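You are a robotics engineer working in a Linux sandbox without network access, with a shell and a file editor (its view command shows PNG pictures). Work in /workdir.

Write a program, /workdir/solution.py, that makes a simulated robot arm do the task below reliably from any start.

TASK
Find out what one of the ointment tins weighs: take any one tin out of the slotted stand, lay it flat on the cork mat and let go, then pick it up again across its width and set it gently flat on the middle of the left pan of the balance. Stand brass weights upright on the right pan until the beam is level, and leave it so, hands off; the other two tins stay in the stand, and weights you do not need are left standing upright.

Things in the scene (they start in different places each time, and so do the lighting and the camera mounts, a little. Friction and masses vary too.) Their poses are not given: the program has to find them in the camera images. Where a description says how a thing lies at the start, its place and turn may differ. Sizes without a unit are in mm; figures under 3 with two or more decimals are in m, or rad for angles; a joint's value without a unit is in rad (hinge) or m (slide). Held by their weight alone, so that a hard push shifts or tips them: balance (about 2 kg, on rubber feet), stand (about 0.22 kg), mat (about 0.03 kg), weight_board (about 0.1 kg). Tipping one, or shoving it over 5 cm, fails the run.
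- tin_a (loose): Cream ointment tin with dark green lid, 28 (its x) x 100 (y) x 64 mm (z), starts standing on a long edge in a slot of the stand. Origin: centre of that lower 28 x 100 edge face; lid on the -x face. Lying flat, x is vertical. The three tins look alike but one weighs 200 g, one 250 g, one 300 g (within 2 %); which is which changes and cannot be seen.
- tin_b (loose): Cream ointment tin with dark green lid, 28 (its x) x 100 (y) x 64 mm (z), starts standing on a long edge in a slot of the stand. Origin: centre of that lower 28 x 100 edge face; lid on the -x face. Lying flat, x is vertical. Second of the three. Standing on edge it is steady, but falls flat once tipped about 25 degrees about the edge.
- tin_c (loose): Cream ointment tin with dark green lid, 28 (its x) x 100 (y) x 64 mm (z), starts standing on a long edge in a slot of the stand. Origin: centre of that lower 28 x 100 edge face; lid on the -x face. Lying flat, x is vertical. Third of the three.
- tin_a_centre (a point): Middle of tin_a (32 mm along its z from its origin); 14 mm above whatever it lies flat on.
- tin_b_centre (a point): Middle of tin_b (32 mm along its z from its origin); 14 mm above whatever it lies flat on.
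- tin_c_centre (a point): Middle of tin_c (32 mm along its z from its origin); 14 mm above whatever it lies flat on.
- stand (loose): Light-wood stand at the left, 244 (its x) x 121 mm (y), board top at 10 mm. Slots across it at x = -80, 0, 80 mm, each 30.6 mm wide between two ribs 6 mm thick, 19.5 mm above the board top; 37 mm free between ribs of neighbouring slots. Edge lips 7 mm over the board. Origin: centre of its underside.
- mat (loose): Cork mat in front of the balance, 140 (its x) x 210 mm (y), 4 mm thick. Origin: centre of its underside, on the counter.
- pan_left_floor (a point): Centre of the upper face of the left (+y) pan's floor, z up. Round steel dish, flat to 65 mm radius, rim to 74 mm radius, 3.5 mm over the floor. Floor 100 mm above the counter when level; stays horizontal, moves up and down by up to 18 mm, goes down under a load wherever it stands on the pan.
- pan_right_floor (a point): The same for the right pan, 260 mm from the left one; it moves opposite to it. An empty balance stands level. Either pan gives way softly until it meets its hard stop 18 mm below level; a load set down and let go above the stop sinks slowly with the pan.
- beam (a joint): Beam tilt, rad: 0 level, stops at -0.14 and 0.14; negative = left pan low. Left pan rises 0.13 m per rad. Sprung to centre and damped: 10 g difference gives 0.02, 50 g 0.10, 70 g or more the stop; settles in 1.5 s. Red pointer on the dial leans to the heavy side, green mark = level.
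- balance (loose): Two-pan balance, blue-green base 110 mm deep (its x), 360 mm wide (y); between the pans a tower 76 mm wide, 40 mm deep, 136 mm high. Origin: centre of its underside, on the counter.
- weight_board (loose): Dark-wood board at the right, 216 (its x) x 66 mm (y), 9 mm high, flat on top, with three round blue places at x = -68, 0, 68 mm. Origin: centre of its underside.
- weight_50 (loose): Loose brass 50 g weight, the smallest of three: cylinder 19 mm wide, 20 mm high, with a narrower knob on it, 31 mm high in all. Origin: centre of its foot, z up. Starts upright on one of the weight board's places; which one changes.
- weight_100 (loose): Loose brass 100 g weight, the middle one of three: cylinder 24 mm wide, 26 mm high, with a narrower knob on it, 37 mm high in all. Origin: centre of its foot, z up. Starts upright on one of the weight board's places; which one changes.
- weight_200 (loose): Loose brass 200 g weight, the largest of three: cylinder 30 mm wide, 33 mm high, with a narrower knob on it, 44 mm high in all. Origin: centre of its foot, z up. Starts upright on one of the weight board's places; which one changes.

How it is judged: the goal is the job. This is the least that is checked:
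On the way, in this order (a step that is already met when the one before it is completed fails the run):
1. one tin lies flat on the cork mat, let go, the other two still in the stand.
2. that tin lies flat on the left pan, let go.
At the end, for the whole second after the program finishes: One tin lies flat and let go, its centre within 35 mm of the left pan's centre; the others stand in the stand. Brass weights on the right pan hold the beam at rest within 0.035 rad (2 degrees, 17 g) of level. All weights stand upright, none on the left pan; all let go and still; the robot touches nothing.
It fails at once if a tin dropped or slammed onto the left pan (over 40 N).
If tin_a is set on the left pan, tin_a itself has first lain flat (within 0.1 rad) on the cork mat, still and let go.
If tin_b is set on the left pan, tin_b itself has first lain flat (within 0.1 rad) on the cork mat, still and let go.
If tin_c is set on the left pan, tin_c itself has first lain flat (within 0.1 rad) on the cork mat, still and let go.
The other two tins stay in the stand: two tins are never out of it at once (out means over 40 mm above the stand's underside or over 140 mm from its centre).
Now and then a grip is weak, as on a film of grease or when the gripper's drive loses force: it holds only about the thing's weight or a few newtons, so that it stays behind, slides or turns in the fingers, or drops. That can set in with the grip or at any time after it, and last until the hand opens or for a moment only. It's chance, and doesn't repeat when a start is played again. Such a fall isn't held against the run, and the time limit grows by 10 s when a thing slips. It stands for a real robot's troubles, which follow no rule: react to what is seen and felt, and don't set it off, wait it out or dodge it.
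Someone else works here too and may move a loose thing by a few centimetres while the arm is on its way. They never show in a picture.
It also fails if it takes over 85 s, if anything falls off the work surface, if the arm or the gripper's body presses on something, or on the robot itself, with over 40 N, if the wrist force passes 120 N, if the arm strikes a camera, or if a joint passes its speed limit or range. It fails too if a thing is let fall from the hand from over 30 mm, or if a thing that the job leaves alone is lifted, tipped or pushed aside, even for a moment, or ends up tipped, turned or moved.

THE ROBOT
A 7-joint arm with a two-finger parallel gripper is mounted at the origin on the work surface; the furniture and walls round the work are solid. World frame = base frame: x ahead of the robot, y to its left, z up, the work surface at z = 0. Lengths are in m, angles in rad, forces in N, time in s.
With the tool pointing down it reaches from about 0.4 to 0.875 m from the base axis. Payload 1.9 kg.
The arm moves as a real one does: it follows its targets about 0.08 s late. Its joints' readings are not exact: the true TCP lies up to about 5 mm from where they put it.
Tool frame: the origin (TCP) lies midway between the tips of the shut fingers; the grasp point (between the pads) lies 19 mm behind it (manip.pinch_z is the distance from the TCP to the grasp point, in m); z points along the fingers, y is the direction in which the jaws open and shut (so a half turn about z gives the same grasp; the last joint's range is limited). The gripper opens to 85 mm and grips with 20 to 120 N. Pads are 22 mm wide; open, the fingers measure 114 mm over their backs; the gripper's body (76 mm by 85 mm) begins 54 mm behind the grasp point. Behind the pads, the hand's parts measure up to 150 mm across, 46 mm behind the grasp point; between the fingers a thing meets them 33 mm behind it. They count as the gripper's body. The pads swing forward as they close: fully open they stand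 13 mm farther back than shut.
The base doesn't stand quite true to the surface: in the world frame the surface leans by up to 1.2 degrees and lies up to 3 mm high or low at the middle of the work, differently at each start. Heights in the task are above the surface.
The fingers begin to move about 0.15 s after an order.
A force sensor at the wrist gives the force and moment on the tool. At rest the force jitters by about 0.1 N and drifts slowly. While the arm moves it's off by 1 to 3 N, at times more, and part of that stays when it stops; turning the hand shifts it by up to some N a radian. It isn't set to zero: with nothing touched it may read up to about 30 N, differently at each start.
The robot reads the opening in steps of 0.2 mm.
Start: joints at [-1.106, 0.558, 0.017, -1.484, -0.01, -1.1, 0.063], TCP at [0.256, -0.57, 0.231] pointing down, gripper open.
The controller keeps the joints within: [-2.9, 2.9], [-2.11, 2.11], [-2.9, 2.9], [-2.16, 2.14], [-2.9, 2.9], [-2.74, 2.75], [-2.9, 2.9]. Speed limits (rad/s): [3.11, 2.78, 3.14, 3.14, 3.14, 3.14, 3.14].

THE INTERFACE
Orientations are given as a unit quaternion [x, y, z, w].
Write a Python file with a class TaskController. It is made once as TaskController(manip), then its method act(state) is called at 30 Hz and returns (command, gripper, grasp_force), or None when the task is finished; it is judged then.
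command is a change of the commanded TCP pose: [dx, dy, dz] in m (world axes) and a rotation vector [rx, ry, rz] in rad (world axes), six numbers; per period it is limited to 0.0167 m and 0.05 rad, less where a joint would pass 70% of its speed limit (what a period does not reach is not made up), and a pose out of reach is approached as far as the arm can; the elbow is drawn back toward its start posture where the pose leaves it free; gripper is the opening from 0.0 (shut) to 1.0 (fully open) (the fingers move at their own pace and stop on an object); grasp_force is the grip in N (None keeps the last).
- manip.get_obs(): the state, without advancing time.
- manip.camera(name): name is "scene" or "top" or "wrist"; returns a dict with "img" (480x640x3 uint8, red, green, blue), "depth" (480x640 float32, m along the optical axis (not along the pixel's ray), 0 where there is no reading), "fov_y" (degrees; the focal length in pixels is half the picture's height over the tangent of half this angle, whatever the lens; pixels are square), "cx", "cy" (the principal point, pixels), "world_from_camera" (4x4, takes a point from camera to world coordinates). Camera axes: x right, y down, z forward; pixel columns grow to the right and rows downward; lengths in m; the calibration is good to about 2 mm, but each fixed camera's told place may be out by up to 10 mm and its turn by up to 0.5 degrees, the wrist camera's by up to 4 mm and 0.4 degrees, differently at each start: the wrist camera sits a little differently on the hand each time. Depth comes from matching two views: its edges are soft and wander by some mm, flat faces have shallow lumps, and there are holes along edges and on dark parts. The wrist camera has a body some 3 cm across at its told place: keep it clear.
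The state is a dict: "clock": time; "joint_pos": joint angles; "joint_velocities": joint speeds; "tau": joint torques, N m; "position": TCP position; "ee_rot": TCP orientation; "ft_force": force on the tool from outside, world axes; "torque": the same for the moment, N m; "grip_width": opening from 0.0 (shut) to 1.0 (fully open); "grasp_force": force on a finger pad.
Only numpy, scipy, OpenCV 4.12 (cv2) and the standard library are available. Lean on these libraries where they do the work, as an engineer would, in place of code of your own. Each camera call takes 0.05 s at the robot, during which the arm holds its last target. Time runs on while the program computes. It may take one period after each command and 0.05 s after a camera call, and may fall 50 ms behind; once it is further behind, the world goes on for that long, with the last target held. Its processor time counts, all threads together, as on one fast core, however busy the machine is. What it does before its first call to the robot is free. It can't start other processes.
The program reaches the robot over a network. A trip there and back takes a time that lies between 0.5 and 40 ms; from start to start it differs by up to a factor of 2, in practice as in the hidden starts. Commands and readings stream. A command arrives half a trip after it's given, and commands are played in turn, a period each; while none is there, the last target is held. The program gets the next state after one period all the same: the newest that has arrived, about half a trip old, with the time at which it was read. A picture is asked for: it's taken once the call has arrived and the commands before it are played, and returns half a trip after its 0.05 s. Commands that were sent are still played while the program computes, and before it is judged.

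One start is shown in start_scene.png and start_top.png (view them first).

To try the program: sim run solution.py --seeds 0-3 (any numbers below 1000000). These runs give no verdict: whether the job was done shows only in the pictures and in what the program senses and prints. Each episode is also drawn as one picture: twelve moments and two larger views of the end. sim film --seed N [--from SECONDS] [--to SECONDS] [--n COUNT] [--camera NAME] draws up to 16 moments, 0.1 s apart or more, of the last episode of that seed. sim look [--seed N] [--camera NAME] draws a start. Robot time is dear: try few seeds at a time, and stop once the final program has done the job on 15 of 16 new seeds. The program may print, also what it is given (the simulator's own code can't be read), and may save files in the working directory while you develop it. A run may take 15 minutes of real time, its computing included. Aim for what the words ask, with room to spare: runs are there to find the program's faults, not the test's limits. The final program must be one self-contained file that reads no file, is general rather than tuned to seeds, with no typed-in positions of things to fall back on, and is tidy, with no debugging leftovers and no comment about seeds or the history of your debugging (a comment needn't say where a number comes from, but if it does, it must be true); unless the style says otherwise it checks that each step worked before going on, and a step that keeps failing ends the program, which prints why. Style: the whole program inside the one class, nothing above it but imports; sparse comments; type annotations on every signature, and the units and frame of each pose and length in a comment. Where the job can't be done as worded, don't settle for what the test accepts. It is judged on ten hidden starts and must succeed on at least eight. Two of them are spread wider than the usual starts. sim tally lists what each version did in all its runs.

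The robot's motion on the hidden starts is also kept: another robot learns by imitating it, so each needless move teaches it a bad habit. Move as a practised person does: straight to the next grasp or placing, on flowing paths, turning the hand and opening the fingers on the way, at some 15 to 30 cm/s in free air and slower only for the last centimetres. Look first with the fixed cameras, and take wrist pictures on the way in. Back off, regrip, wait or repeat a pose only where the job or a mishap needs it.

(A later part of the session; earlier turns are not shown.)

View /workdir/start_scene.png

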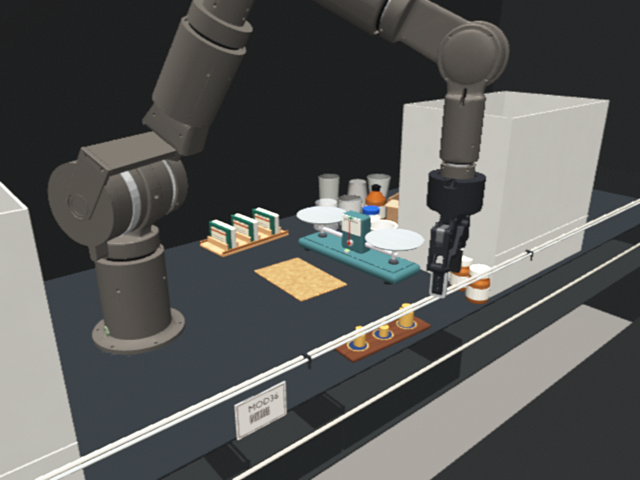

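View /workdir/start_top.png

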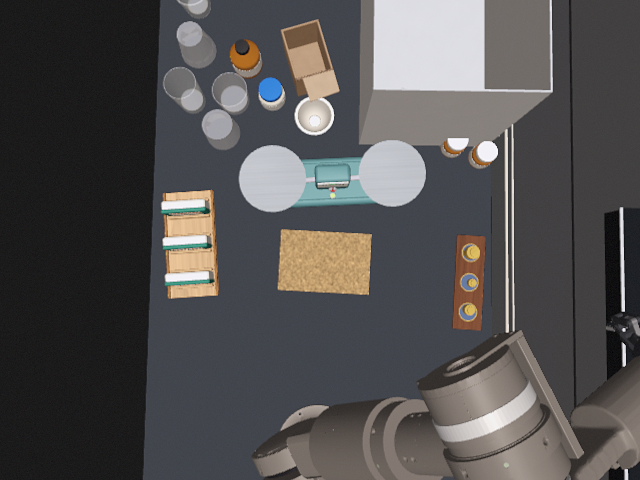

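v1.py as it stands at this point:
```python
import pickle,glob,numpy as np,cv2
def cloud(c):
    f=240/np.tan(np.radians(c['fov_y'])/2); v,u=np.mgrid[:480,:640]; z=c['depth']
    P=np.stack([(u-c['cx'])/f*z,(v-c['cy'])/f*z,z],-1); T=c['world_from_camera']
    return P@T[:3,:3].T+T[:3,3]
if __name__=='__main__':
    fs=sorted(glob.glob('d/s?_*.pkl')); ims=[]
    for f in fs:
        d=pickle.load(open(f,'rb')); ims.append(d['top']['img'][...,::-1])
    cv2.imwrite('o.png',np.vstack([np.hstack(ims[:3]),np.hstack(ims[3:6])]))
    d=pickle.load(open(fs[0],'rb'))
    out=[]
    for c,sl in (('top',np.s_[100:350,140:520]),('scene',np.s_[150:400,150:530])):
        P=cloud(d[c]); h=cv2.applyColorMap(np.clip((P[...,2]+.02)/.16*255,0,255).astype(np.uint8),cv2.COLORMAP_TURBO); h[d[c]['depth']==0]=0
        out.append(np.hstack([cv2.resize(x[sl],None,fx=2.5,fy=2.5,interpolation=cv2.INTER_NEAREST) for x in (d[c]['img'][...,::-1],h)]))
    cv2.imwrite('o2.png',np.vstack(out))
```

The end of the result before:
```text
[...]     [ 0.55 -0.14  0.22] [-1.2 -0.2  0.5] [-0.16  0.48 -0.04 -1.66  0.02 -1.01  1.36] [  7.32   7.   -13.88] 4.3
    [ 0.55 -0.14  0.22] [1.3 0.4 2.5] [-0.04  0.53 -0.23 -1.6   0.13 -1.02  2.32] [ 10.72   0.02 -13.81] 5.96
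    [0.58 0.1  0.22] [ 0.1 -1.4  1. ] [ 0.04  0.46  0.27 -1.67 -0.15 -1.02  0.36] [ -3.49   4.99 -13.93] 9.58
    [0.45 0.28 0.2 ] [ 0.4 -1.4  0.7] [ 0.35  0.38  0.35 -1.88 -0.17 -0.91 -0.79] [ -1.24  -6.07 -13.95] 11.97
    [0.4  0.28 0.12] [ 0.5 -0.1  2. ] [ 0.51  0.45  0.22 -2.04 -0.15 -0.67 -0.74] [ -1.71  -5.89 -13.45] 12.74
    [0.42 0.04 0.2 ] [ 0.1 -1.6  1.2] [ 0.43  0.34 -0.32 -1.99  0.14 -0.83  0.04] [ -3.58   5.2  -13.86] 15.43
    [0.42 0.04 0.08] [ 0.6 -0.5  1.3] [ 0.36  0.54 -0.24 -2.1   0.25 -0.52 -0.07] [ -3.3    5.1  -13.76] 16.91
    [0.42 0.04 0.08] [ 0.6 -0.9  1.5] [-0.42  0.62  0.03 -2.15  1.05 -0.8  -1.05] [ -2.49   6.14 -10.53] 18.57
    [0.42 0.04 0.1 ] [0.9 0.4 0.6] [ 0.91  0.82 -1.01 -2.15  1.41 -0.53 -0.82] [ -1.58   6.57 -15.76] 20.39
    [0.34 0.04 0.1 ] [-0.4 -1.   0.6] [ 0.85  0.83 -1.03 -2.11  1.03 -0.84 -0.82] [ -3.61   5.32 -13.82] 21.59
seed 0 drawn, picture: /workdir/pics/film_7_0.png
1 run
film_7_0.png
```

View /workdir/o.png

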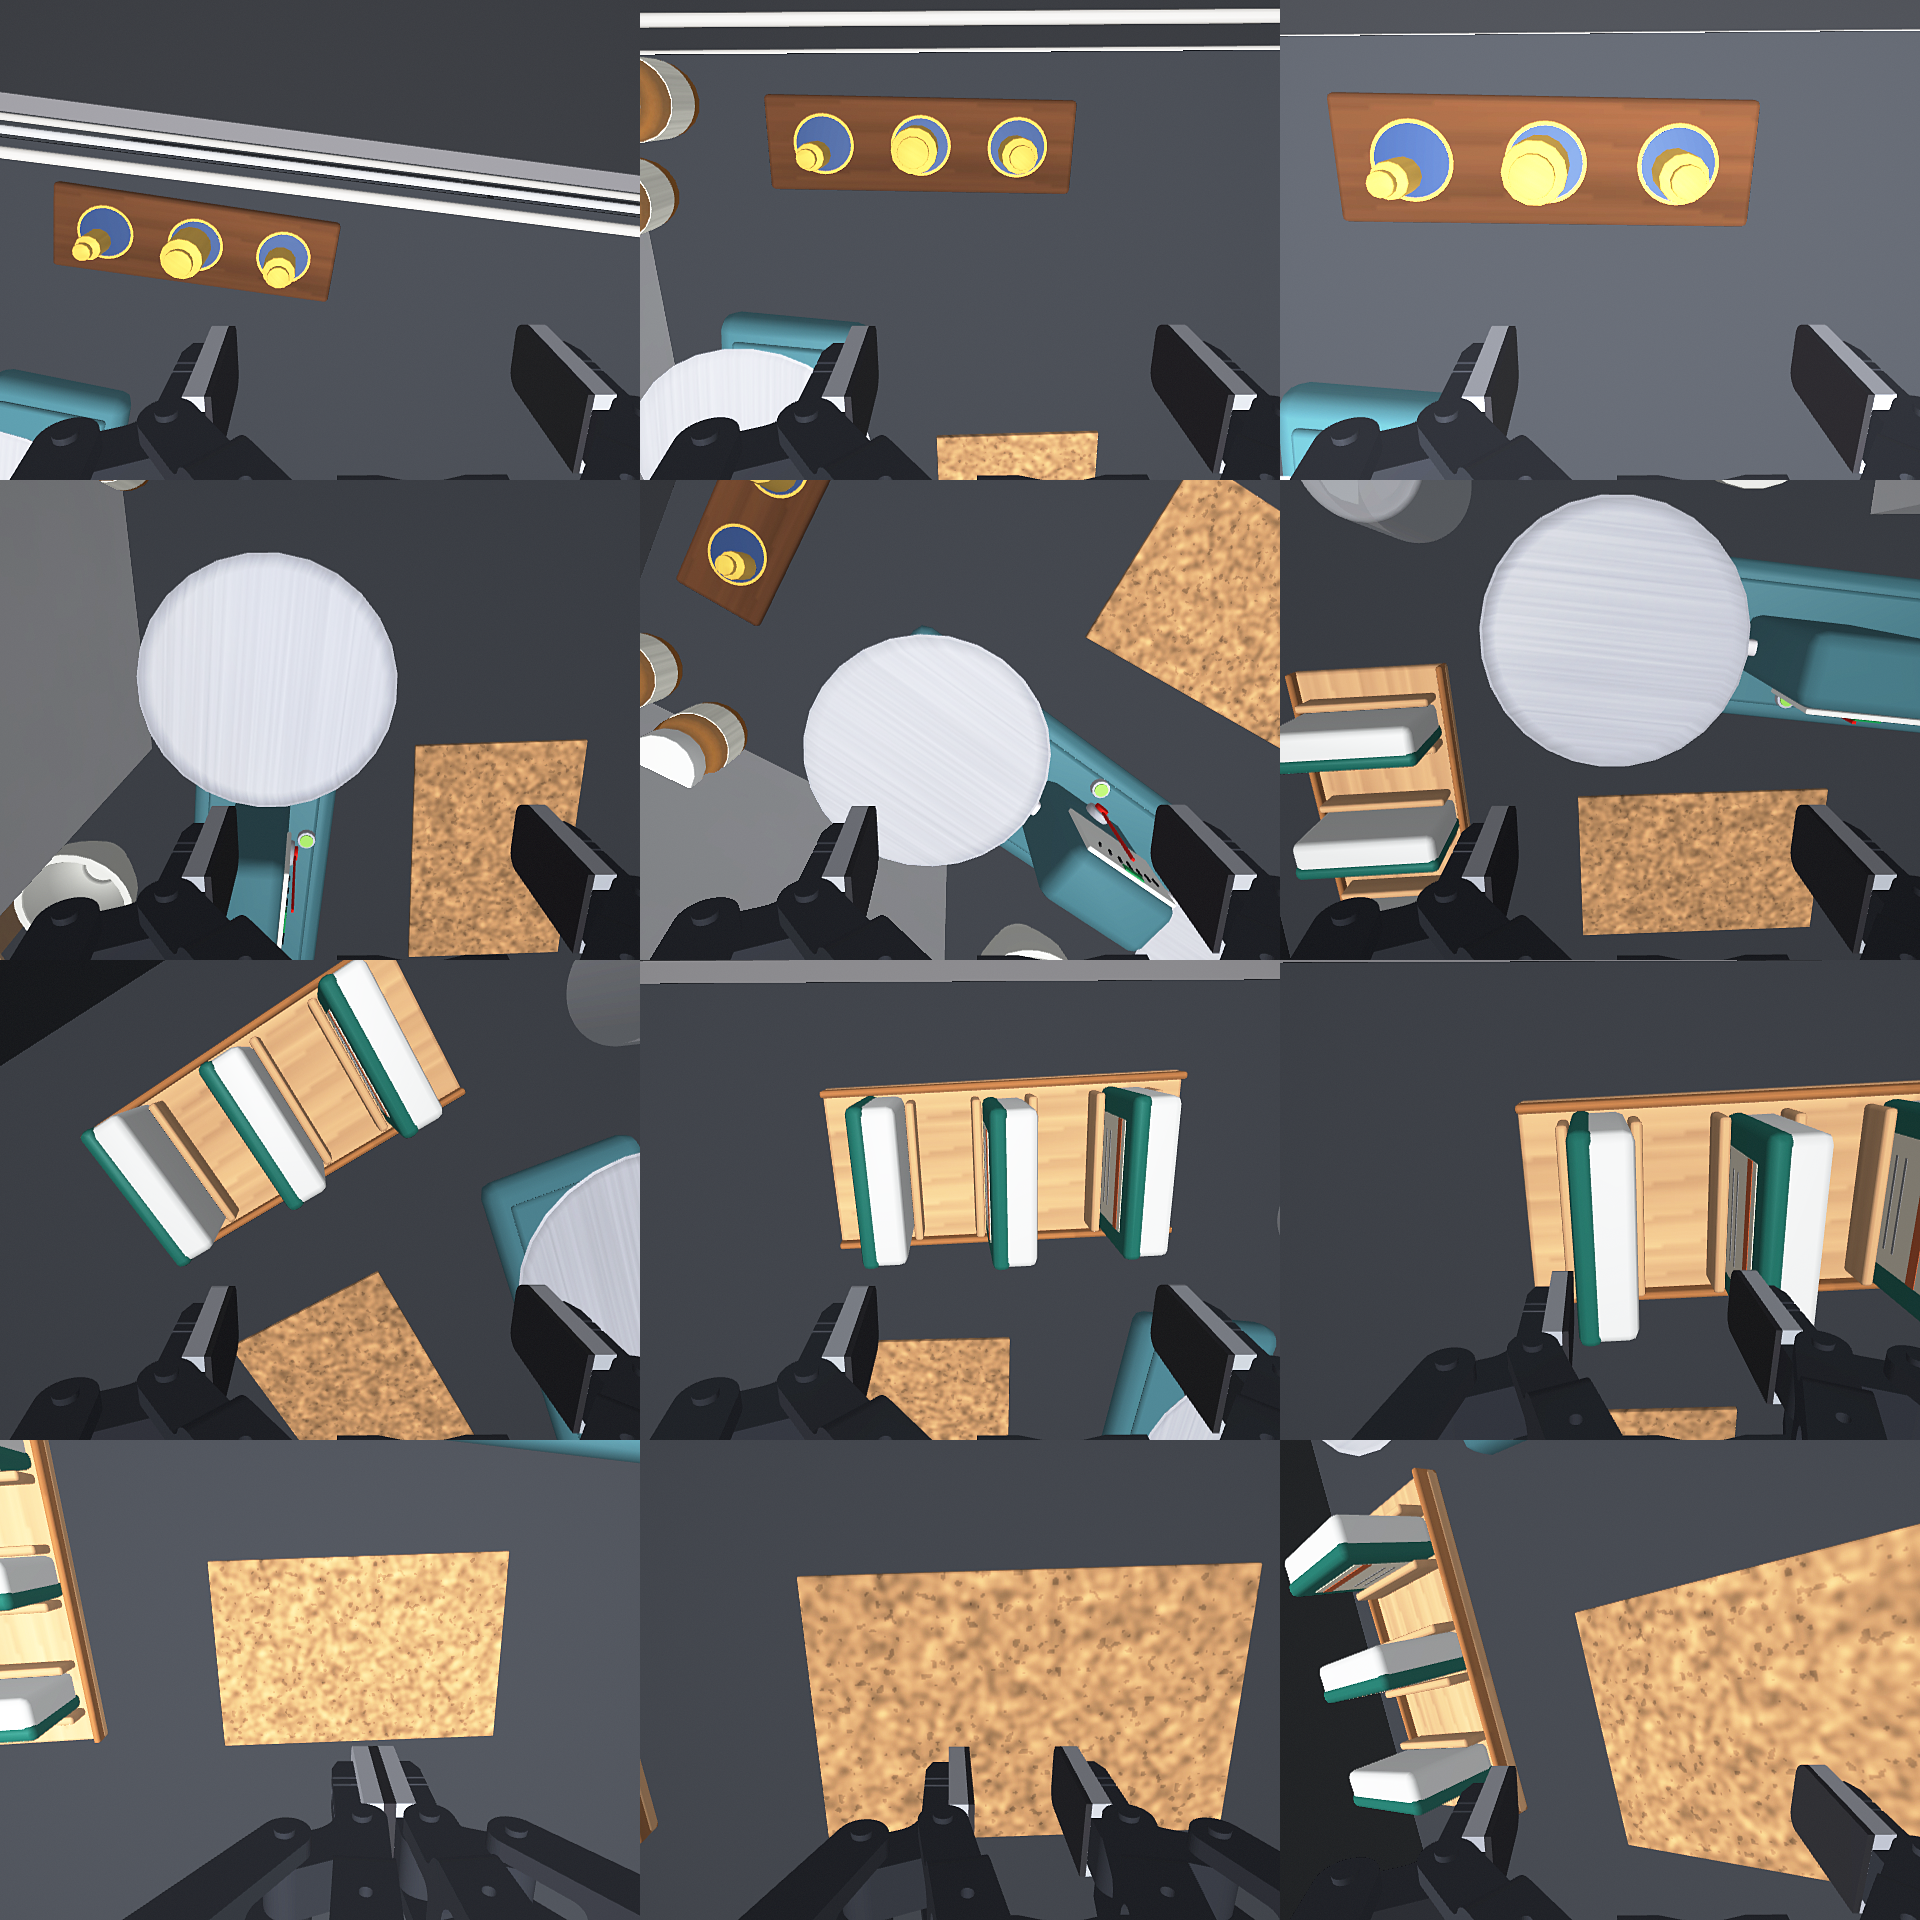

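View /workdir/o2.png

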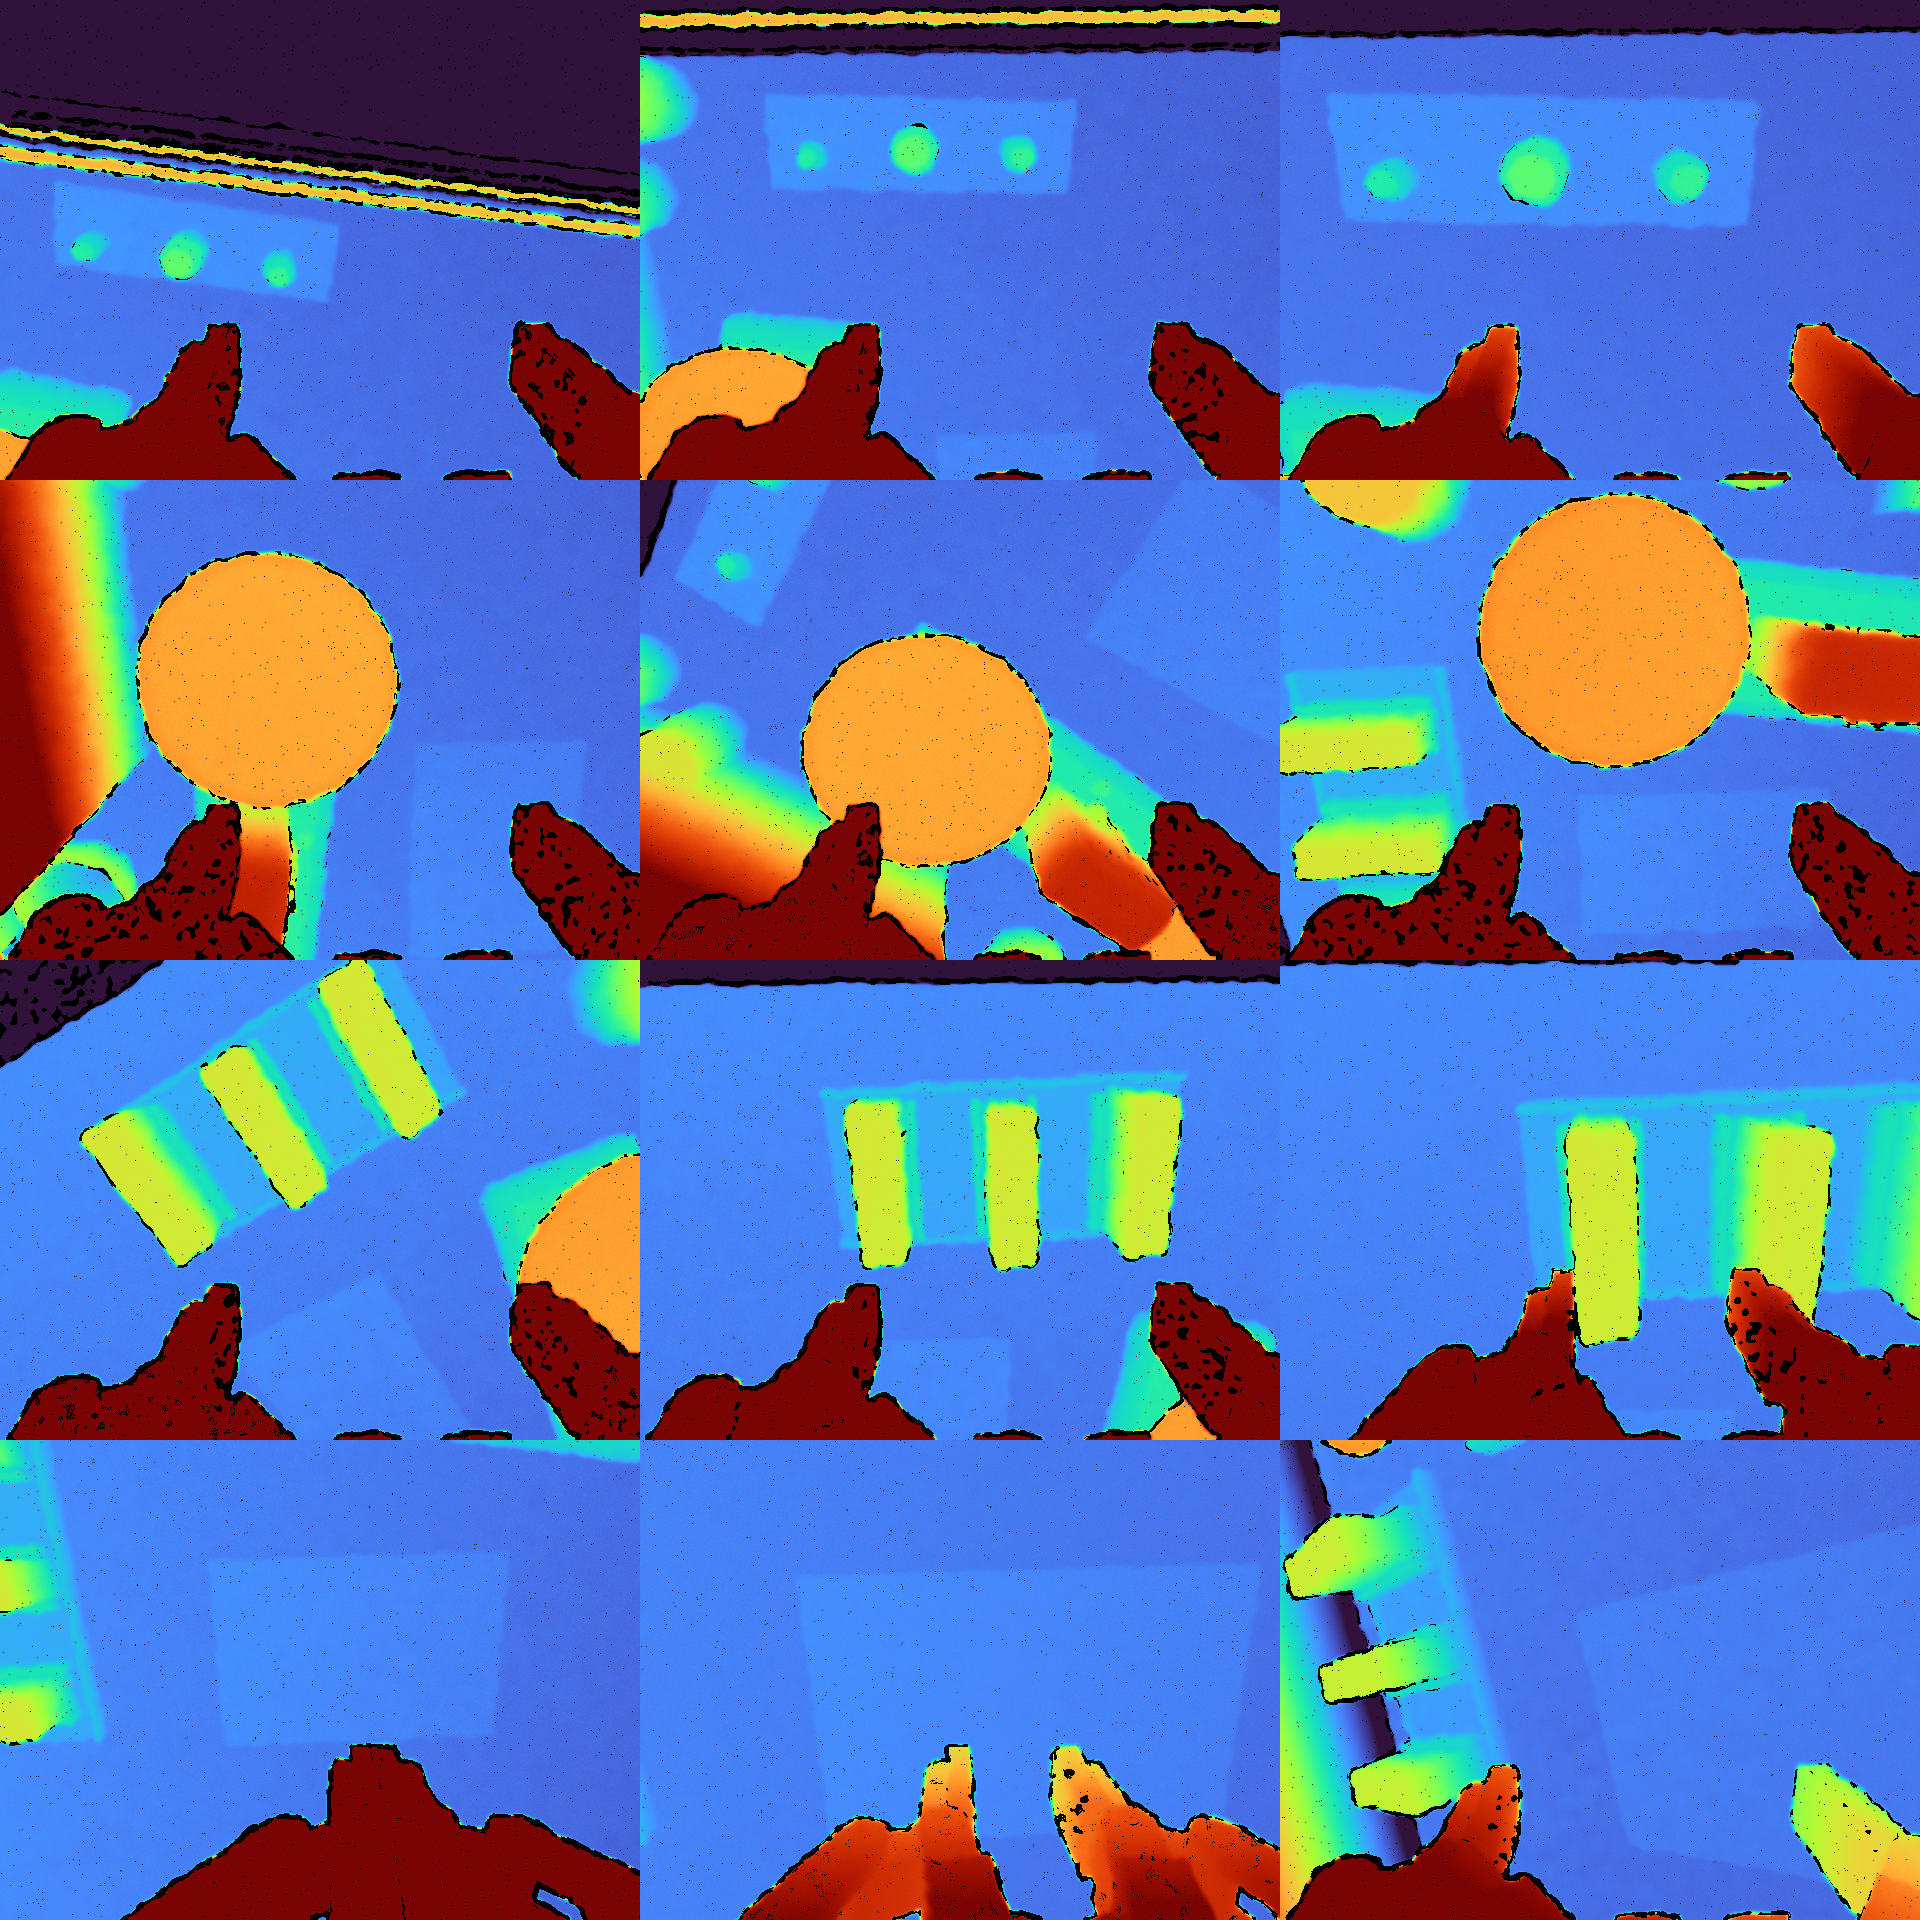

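```bash
cd /workdir; cat > v4.py <<'E'
from v1 import *
from scipy.spatial.transform import Rotation as R
from scipy.optimize import least_squares
np.set_printoptions(precision=4,suppress=True,linewidth=200)
log,p=pickle.load(open('d/ex.pkl','rb'))
Q=np.array([l[0]['joint_pos'] for l in log]); X=np.array([l[0]['position'] for l in log]); C=np.array([l[1] for l in log]); t=np.array([l[0]['clock'] for l in log])
E=R.from_quat([l[0]['ee_rot'] for l in log])
def fk(x,q):
    r=R.identity(len(q)); pos=np.zeros((len(q),3))
    offs=[(0,0,x[0]),(x[4],0,0),(0,0,0),(x[5],0,x[1]),(x[6],0,0),(x[7],x[9],x[2]),(x[8],0,0)]
    ax=[(0,0,1),(0,1,0),(0,0,1),(0,-1,0),(0,0,1),(0,-1,0),(0,0,1)]
    for i in range(7):
        pos+=r.apply(offs[i]); r=r*R.from_rotvec(np.outer(q[:,i],ax[i]))
    return pos+r.apply([0,0,x[3]]),r
s=least_squares(lambda x:(fk(x,Q)[0]-X).ravel(),[.3,.4,.4,.3,0,0,0,0,0,0]); print(s.x,np.abs(s.fun).max())
print((fk(s.x,Q)[1].inv()*E).as_rotvec()[::100])
for k in range(0,7): print(k,np.sqrt(((X[k:]-C[:len(C)-k])**2).sum(1).mean()))
print(np.round(np.diff(t)[np.diff(t)>.04],3))
for i in list(range(20,62,2))+list(range(len(log)-140,len(log),3)): print(round(t[i],2),(X[i]-C[i-4])*1000,np.degrees((E[i]*R.from_quat(log[i-4][2]).inv()).as_rotvec()).round(1),Q[i].round(2),log[i][0]['ft_force'].round(1),round(log[i][0]['grip_width'],2))
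for k,c in p.items():
    if k[:3] in('top','sce'): continue
    P=cloud(c); hsv=cv2.cvtColor(c['img'],cv2.COLOR_RGB2HSV); m=(c['depth']>0)&(abs(P[...,2])<.014)&(hsv[...,1]<60)&(hsv[...,2]<140)
    a=P[m]
    if len(a)<1000: continue
    for it in range(4):
        A=np.c_[a[:,:2]-[.5,0],np.ones(len(a))]; w=np.linalg.lstsq(A,a[:,2],rcond=None)[0]; r=a[:,2]-A@w; a=a[abs(r)<2.5*r.std()]
    cen=a.mean(0)
    st=c['after']; T=c['world_from_camera']; 
    print(k,w,r.std().round(5),cen,R.from_quat(st['ee_rot']).inv().apply(T[:3,3]-st['position']))
for k in ('rpan','rpan2','lpan'):
    c=p[k];P=cloud(c); m=(c['depth']>0)&(abs(P[...,2]-.1)<.012)&(c['img'].min(2)>150); a=P[m]; print(k,np.median(a,0),np.percentile(a[:,2],[10,50,90]))
d=(p['top']['depth']-p['top2']['depth'])[300:400,200:400]; d=d[abs(d)<.1]; print(d.std())
print(cv2.blur(np.clip(p['top']['depth']-p['top2']['depth'],-.01,.01),(15,15))[300:400,200:400].std())
E
python3 v4.py
```

View /workdir/pics/film_7_0.png

```text
[ 0.4188  0.3932  0.4237  0.3036  0.0909 -0.0483  0.036   0.0121 -0.0129 -0.0363] 0.03160187819645227
[[ 0.      0.      3.1416]
 [-0.     -0.      3.1416]
 [-0.     -0.      3.1416]
 [-0.      0.      3.1416]
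 [ 0.     -0.      3.1416]
 [-0.      0.      3.1416]]
0 0.021522970129454314
1 0.017426907257723234
2 0.013322587421020143
3 0.009301315370967341
4 0.005688781452665484
5 0.004021068552059979
6 0.0062028704617696
[0.375 0.125 0.133 0.133 0.125 0.125 0.125 0.133 0.133 0.125 0.308 0.133 0.217]
1.01 [-3.7032 -7.5107  1.1954] [-0.2  0.1  0.4] [-0.93  0.5  -0.02 -1.62  0.01 -1.03  0.32] [  5.9   8.5 -14.4] 1.0
1.08 [-3.6972 -7.7275  1.3573] [-0.2  0.1  0.4] [-0.89  0.49 -0.03 -1.64  0.01 -1.01  0.38] [  5.1   9.6 -13.5] 1.0
1.14 [-3.6297 -7.7876  1.5031] [-0.2  0.1  0.5] [-0.85  0.48 -0.04 -1.66  0.02 -1.    0.44] [  5.8   8.9 -13.5] 1.0
1.21 [-3.5285 -7.7833  1.5963] [-0.2  0.1  0.5] [-0.81  0.47 -0.04 -1.68  0.02 -0.99  0.5 ] [  7.2   9.7 -14.6] 1.0
1.27 [-3.3984 -7.6632  1.6676] [-0.2  0.1  0.5] [-0.76  0.47 -0.05 -1.7   0.02 -0.98  0.56] [  4.8   7.7 -14.1] 1.0
1.34 [-3.1722 -7.4693  1.7195] [-0.2  0.1  0.6] [-0.72  0.46 -0.05 -1.71  0.02 -0.97  0.62] [  5.    8.8 -16.2] 1.0
1.5 [11.2791 13.4565 -0.4064] [-0.1  0.1 -0.5] [-0.63  0.46 -0.06 -1.74  0.03 -0.95  0.75] [  8.4  10.9 -14.3] 1.0
1.57 [3.3993 1.8228 0.8723] [-0.1  0.1  0.4] [-0.62  0.46 -0.06 -1.74  0.03 -0.95  0.77] [  5.2   6.5 -13.7] 1.0
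1.63 [-2.5763 -6.5476  1.5424] [-0.3  0.1  0.3] [-0.6   0.46 -0.07 -1.74  0.03 -0.94  0.81] [  6.    6.2 -12.5] 1.0
1.7 [-3.655  -7.6353  1.5664] [-0.2  0.1  0.2] [-0.56  0.46 -0.07 -1.75  0.03 -0.94  0.86] [  6.6   7.4 -14.2] 1.0
1.77 [-2.5964 -6.2673  1.7837] [-0.2  0.1  0.4] [-0.53  0.46 -0.07 -1.75  0.03 -0.94  0.91] [  6.6   9.8 -15. ] 1.0
1.83 [-1.3609 -4.8625  2.3225] [-0.2 -0.   0.5] [-0.51  0.46 -0.07 -1.75  0.03 -0.93  0.95] [  7.4   8.  -13.9] 1.0
1.9 [-0.5154 -3.8138  2.9292] [-0.3 -0.1  0.5] [-0.48  0.46 -0.07 -1.75  0.04 -0.93  0.98] [  7.9   7.4 -14. ] 1.0
1.97 [ 0.2864 -2.8703  3.5193] [-0.3 -0.1  0.5] [-0.47  0.46 -0.07 -1.75  0.04 -0.93  1.  ] [  8.3   6.8 -14.2] 1.0
2.03 [ 1.0185 -1.761   3.7192] [-0.3 -0.2  0.4] [-0.46  0.46 -0.07 -1.75  0.04 -0.93  1.02] [  8.3   8.  -13.8] 1.0
2.1 [ 1.3188 -0.7569  3.5402] [-0.3 -0.2  0.3] [-0.46  0.46 -0.07 -1.75  0.04 -0.93  1.02] [  7.2   7.3 -13.8] 1.0
2.17 [ 0.9048 -0.8716  3.2693] [-0.3 -0.2  0.1] [-0.46  0.46 -0.07 -1.76  0.04 -0.93  1.02] [  7.    7.1 -14.2] 1.0
2.23 [ 0.6088 -0.7685  2.6985] [-0.2 -0.1  0.1] [-0.46  0.46 -0.07 -1.76  0.04 -0.93  1.02] [  7.    7.2 -14. ] 1.0
2.4 [ 0.2217 -0.462   1.4124] [-0.1 -0.   0. ] [-0.46  0.46 -0.07 -1.76  0.04 -0.93  1.03] [  7.1   7.1 -14.2] 1.0
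2.47 [ 0.6933 -0.7048  1.951 ] [-0.2 -0.1  0. ] [-0.46  0.46 -0.07 -1.76  0.04 -0.92  1.03] [  7.    7.4 -12.5] 1.0
2.53 [ 1.9126 -1.3385  6.946 ] [-0.4 -0.4 -0. ] [-0.46  0.47 -0.07 -1.77  0.04 -0.9   1.03] [  5.    6.7 -11.5] 1.0
16.64 [ 1.6644 -0.3084  1.6608] [ 0.  -0.2 -0. ] [ 0.36  0.54 -0.24 -2.1   0.25 -0.52 -0.07] [ -3.5   5.3 -13.7] 0.33
16.74 [ 1.1198 -0.4119  1.4985] [ 0.  -0.2 -0. ] [ 0.36  0.54 -0.24 -2.1   0.25 -0.52 -0.07] [ -3.5   5.3 -13.8] 0.33
16.84 [ 0.7243 -0.4487  1.3442] [ 0.  -0.2 -0. ] [ 0.36  0.54 -0.24 -2.1   0.25 -0.52 -0.07] [ -3.3   5.2 -13.9] 0.33
17.04 [ 0.4315 -0.467   1.2337] [ 0.  -0.1 -0. ] [ 0.36  0.54 -0.24 -2.1   0.25 -0.52 -0.07] [ -3.5   5.  -13.6] 0.33
17.14 [ 0.2113 -0.2303  1.1503] [-0.  -0.1  0.1] [ 0.35  0.54 -0.24 -2.1   0.26 -0.52 -0.08] [ -3.2   5.6 -13.3] 0.33
17.24 [-0.5617  1.1805  0.4908] [-0.5  0.   0.6] [ 0.32  0.54 -0.22 -2.11  0.29 -0.52 -0.12] [ -3.4   5.1 -13.3] 0.39
17.34 [-0.593   2.5362  0.4363] [-0.9  0.   0.9] [ 0.23  0.52 -0.17 -2.12  0.37 -0.52 -0.21] [ -3.6   5.4 -13.9] 0.56
17.44 [1.519  2.189  1.4101] [-1.3 -0.4  1. ] [ 0.09  0.5  -0.1  -2.13  0.49 -0.52 -0.35] [ -3.2   5.3 -14.4] 0.73
17.54 [1.8177 1.3587 2.7769] [-1.5 -0.4  1. ] [-0.05  0.5  -0.03 -2.14  0.64 -0.56 -0.53] [ -3.    7.2 -14.5] 0.89
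17.64 [ 2.9212 -0.4949  4.9384] [-1.7 -0.7  0.7] [-0.18  0.51  0.   -2.14  0.78 -0.61 -0.71] [ -1.7   7.4 -12.7] 1.0
17.74 [ 2.8511 -2.2613  4.6142] [-1.8 -0.6  0.4] [-0.28  0.54  0.02 -2.14  0.9  -0.68 -0.86] [ -3.5   5.5 -11.7] 1.0
17.84 [ 2.1485 -3.387   3.0167] [-1.6 -0.4  0.2] [-0.36  0.58  0.02 -2.15  0.99 -0.74 -0.96] [ -2.1   6.3 -11. ] 1.0
17.94 [ 1.4338 -4.022   1.3871] [-1.2 -0.2 -0.1] [-0.4   0.61  0.02 -2.15  1.03 -0.78 -1.02] [ -2.6   6.7 -10.5] 1.0
18.04 [ 0.9124 -3.7227  0.5765] [-0.6 -0.2 -0.3] [-0.42  0.62  0.03 -2.15  1.05 -0.8  -1.04] [ -2.6   5.8 -10.9] 1.0
18.14 [ 0.974  -2.0989  1.3704] [-0.3 -0.2 -0.2] [-0.42  0.62  0.03 -2.15  1.05 -0.8  -1.05] [ -2.7   6.1 -10.6] 1.0
18.24 [ 0.9379 -1.5422  1.6539] [-0.2 -0.3 -0.1] [-0.42  0.62  0.03 -2.15  1.05 -0.8  -1.05] [ -2.6   5.8 -11.1] 1.0
18.34 [ 0.8527 -1.3051  1.7826] [-0.2 -0.2 -0.1] [-0.42  0.62  0.03 -2.15  1.05 -0.8  -1.05] [ -2.3   6.  -10.7] 1.0
18.44 [ 0.7958 -1.1423  1.9018] [-0.1 -0.2 -0.1] [-0.42  0.62  0.03 -2.15  1.05 -0.8  -1.05] [ -2.4   6.1 -10.7] 1.0
18.54 [ 0.6379 -0.9816  1.6694] [-0.1 -0.2 -0.1] [-0.42  0.62  0.03 -2.15  1.05 -0.8  -1.05] [ -2.5   6.  -10.5] 1.0
18.82 [ 0.1646 -0.6573  0.9614] [-0.  -0.1 -0.1] [-0.42  0.62  0.03 -2.15  1.05 -0.8  -1.05] [ -2.3   6.2 -10.7] 1.0
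18.92 [0.7886 1.8511 0.7286] [ 0.5 -0.1  0.1] [-0.41  0.62  0.02 -2.15  1.06 -0.8  -1.05] [ -1.4   5.9 -10.7] 1.0
19.02 [-0.1245  4.0637 -1.1196] [1.5 0.4 0.2] [-0.34  0.62 -0.05 -2.15  1.09 -0.8  -1.06] [ -2.8   5.8 -11.5] 1.0
19.12 [-0.7376  2.8806 -2.3859] [1.8 0.6 0.1] [-0.2   0.61 -0.18 -2.15  1.14 -0.79 -1.08] [ -3.5   5.2 -11.5] 1.0
19.23 [ 0.291   2.3547 -1.8726] [1.9 0.5 0.1] [-0.    0.6  -0.35 -2.15  1.21 -0.76 -1.09] [ -3.7   6.9 -11.6] 1.0
19.32 [1.7761 3.0609 0.7152] [2.2 0.1 0.4] [ 0.21  0.61 -0.54 -2.15  1.29 -0.73 -1.08] [ -2.    5.7 -13.3] 1.0
19.42 [2.0846 4.1772 1.2262] [2.5 0.1 0.5] [ 0.43  0.65 -0.71 -2.15  1.35 -0.69 -1.05] [ -2.    7.1 -14.3] 1.0
19.52 [1.2757 4.4442 0.137 ] [2.4 0.3 0.7] [ 0.63  0.7  -0.86 -2.15  1.4  -0.65 -1.  ] [ -2.1   6.2 -14.3] 1.0
19.62 [ 0.2081  4.5975 -1.5794] [1.8 0.5 0.8] [ 0.78  0.76 -0.95 -2.15  1.42 -0.6  -0.93] [ -1.9   7.6 -15.2] 1.0
19.73 [ 0.063   6.7506 -2.7968] [1.6 0.4 0.8] [ 0.87  0.8  -0.99 -2.15  1.42 -0.56 -0.87] [ -2.6   7.  -15.6] 1.0
19.82 [-0.0774  8.2573 -3.1655] [1.3 0.3 0.7] [ 0.91  0.82 -1.   -2.15  1.42 -0.54 -0.83] [ -2.2   7.1 -16.2] 1.0
19.92 [ 0.0142  5.4762 -2.2026] [0.8 0.2 0.5] [ 0.91  0.82 -1.01 -2.15  1.41 -0.53 -0.83] [ -1.9   6.4 -15.6] 1.0
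20.02 [ 0.1591  3.7165 -1.4885] [0.6 0.2 0.4] [ 0.91  0.82 -1.01 -2.15  1.41 -0.53 -0.83] [ -1.7   6.5 -15.9] 1.0
20.12 [ 0.4083  2.0948 -0.7694] [0.5 0.1 0.3] [ 0.91  0.82 -1.01 -2.15  1.41 -0.53 -0.83] [ -1.5   6.3 -15.8] 1.0
20.23 [ 0.6855  1.1362 -0.0338] [0.5 0.  0.2] [ 0.91  0.82 -1.01 -2.15  1.41 -0.53 -0.82] [ -1.9   6.6 -15.9] 1.0
20.32 [0.8539 0.6262 0.4139] [ 0.5 -0.   0.1] [ 0.91  0.82 -1.01 -2.15  1.41 -0.53 -0.82] [ -1.5   6.6 -16. ] 1.0
20.42 [0.9014 0.3573 0.6042] [ 0.5 -0.   0.1] [ 0.91  0.82 -1.01 -2.15  1.41 -0.53 -0.82] [ -1.6   6.5 -15.9] 1.0
20.52 [ 0.9633 -0.8213  0.7671] [ 0.3 -0.1  0.1] [ 0.91  0.82 -1.01 -2.15  1.4  -0.53 -0.82] [ -1.1   5.6 -15.7] 1.0
20.62 [ 0.2915 -1.0733  0.0228] [ 0.3 -0.4 -0.4] [ 0.91  0.82 -1.02 -2.15  1.34 -0.57 -0.81] [ -0.4   5.5 -17. ] 1.0
20.72 [-3.3627 -2.1439 -0.6993] [ 0.3 -0.6 -1.1] [ 0.9   0.82 -1.03 -2.15  1.25 -0.65 -0.8 ] [ -3.7   5.4 -18.3] 1.0
20.82 [-4.0212 -2.3495  0.0237] [ 0.4 -0.7 -1.6] [ 0.88  0.82 -1.04 -2.14  1.15 -0.73 -0.8 ] [ -4.4   5.3 -14.7] 1.0
20.92 [-3.6101 -3.7015  1.3049] [ 0.3 -0.7 -1.7] [ 0.86  0.82 -1.04 -2.13  1.07 -0.8  -0.81] [ -4.6   4.2 -15.2] 1.0
21.02 [-5.0336 -5.6026  2.1715] [ 0.2 -0.3 -1.6] [ 0.85  0.82 -1.04 -2.12  1.04 -0.83 -0.82] [ -4.4   5.1 -13.8] 1.0
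21.12 [-4.365  -4.2837  1.9785] [ 0.3  0.  -1. ] [ 0.85  0.83 -1.03 -2.12  1.03 -0.84 -0.82] [ -3.    5.7 -13.4] 1.0
21.22 [-2.57   -2.6059  1.3925] [ 0.4  0.1 -0.6] [ 0.85  0.83 -1.03 -2.11  1.03 -0.84 -0.82] [ -2.7   5.  -13.5] 1.0
21.32 [-1.553  -1.8388  1.0229] [ 0.4  0.1 -0.4] [ 0.85  0.83 -1.03 -2.11  1.03 -0.84 -0.82] [ -3.5   5.2 -13.7] 1.0
21.42 [-0.9031 -1.4221  0.8005] [ 0.4  0.1 -0.3] [ 0.85  0.83 -1.03 -2.11  1.03 -0.84 -0.82] [ -3.4   5.5 -13.6] 1.0
21.52 [-0.5359 -1.1147  0.6657] [ 0.4  0.1 -0.2] [ 0.85  0.83 -1.03 -2.11  1.03 -0.84 -0.82] [ -3.8   5.5 -13.8] 1.0
w0 [0.0089 0.0106 0.0091] 0.00083 [ 0.2878 -0.3475  0.0035] [ 0.0746 -0.0167 -0.1434]
boardm [0.0112 0.0102 0.0078] 0.00075 [ 0.3671 -0.2681  0.0036] [ 0.0856 -0.0077 -0.1447]
board [0.0121 0.0105 0.0072] 0.00074 [ 0.4289 -0.2505  0.0037] [ 0.0746 -0.0168 -0.144 ]
board2 [0.0118 0.0102 0.0069] 0.00064 [ 0.4461 -0.2747  0.0035] [ 0.0746 -0.0166 -0.1426]
rpan [0.0125 0.0131 0.0065] 0.00077 [ 0.4768 -0.1494  0.0043] [ 0.0745 -0.0166 -0.1432]
rpan2 [0.0108 0.0064 0.0056] 0.00078 [ 0.5389 -0.147   0.0051] [ 0.0751 -0.0168 -0.144 ]
lpan [0.003  0.0205 0.0056] 0.00076 [0.5618 0.1127 0.0081] [ 0.0746 -0.0166 -0.1435]
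standm [-0.0026  0.0171  0.0053] 0.00074 [0.4523 0.2174 0.0091] [ 0.0711 -0.0049 -0.1443]
stand [-0.0033  0.0143  0.0056] 0.00073 [0.4191 0.2579 0.0096] [ 0.075  -0.0161 -0.1437]
stand2 [-0.003   0.0142  0.0053] 0.00066 [0.3449 0.2918 0.0099] [ 0.0752 -0.0165 -0.1435]
mat [0.0043 0.02   0.0066] 0.00074 [0.4014 0.0499 0.0072] [ 0.0746 -0.0168 -0.1434]
mat2 [0.0043 0.0188 0.0062] 0.00063 [0.4499 0.0846 0.0076] [ 0.0747 -0.0168 -0.1435]
mat3 [0.0108 0.012  0.004 ] 0.00067 [0.466 0.116 0.005] [ 0.0747 -0.0169 -0.1437]
rpan [ 0.5911 -0.1572  0.106 ] [0.1047 0.106  0.1076]
rpan2 [ 0.59   -0.1497  0.1061] [0.1049 0.1061 0.1077]
lpan [0.6279 0.1054 0.1085] [0.1066 0.1085 0.1101]
0.004609349
0.0015314007
```

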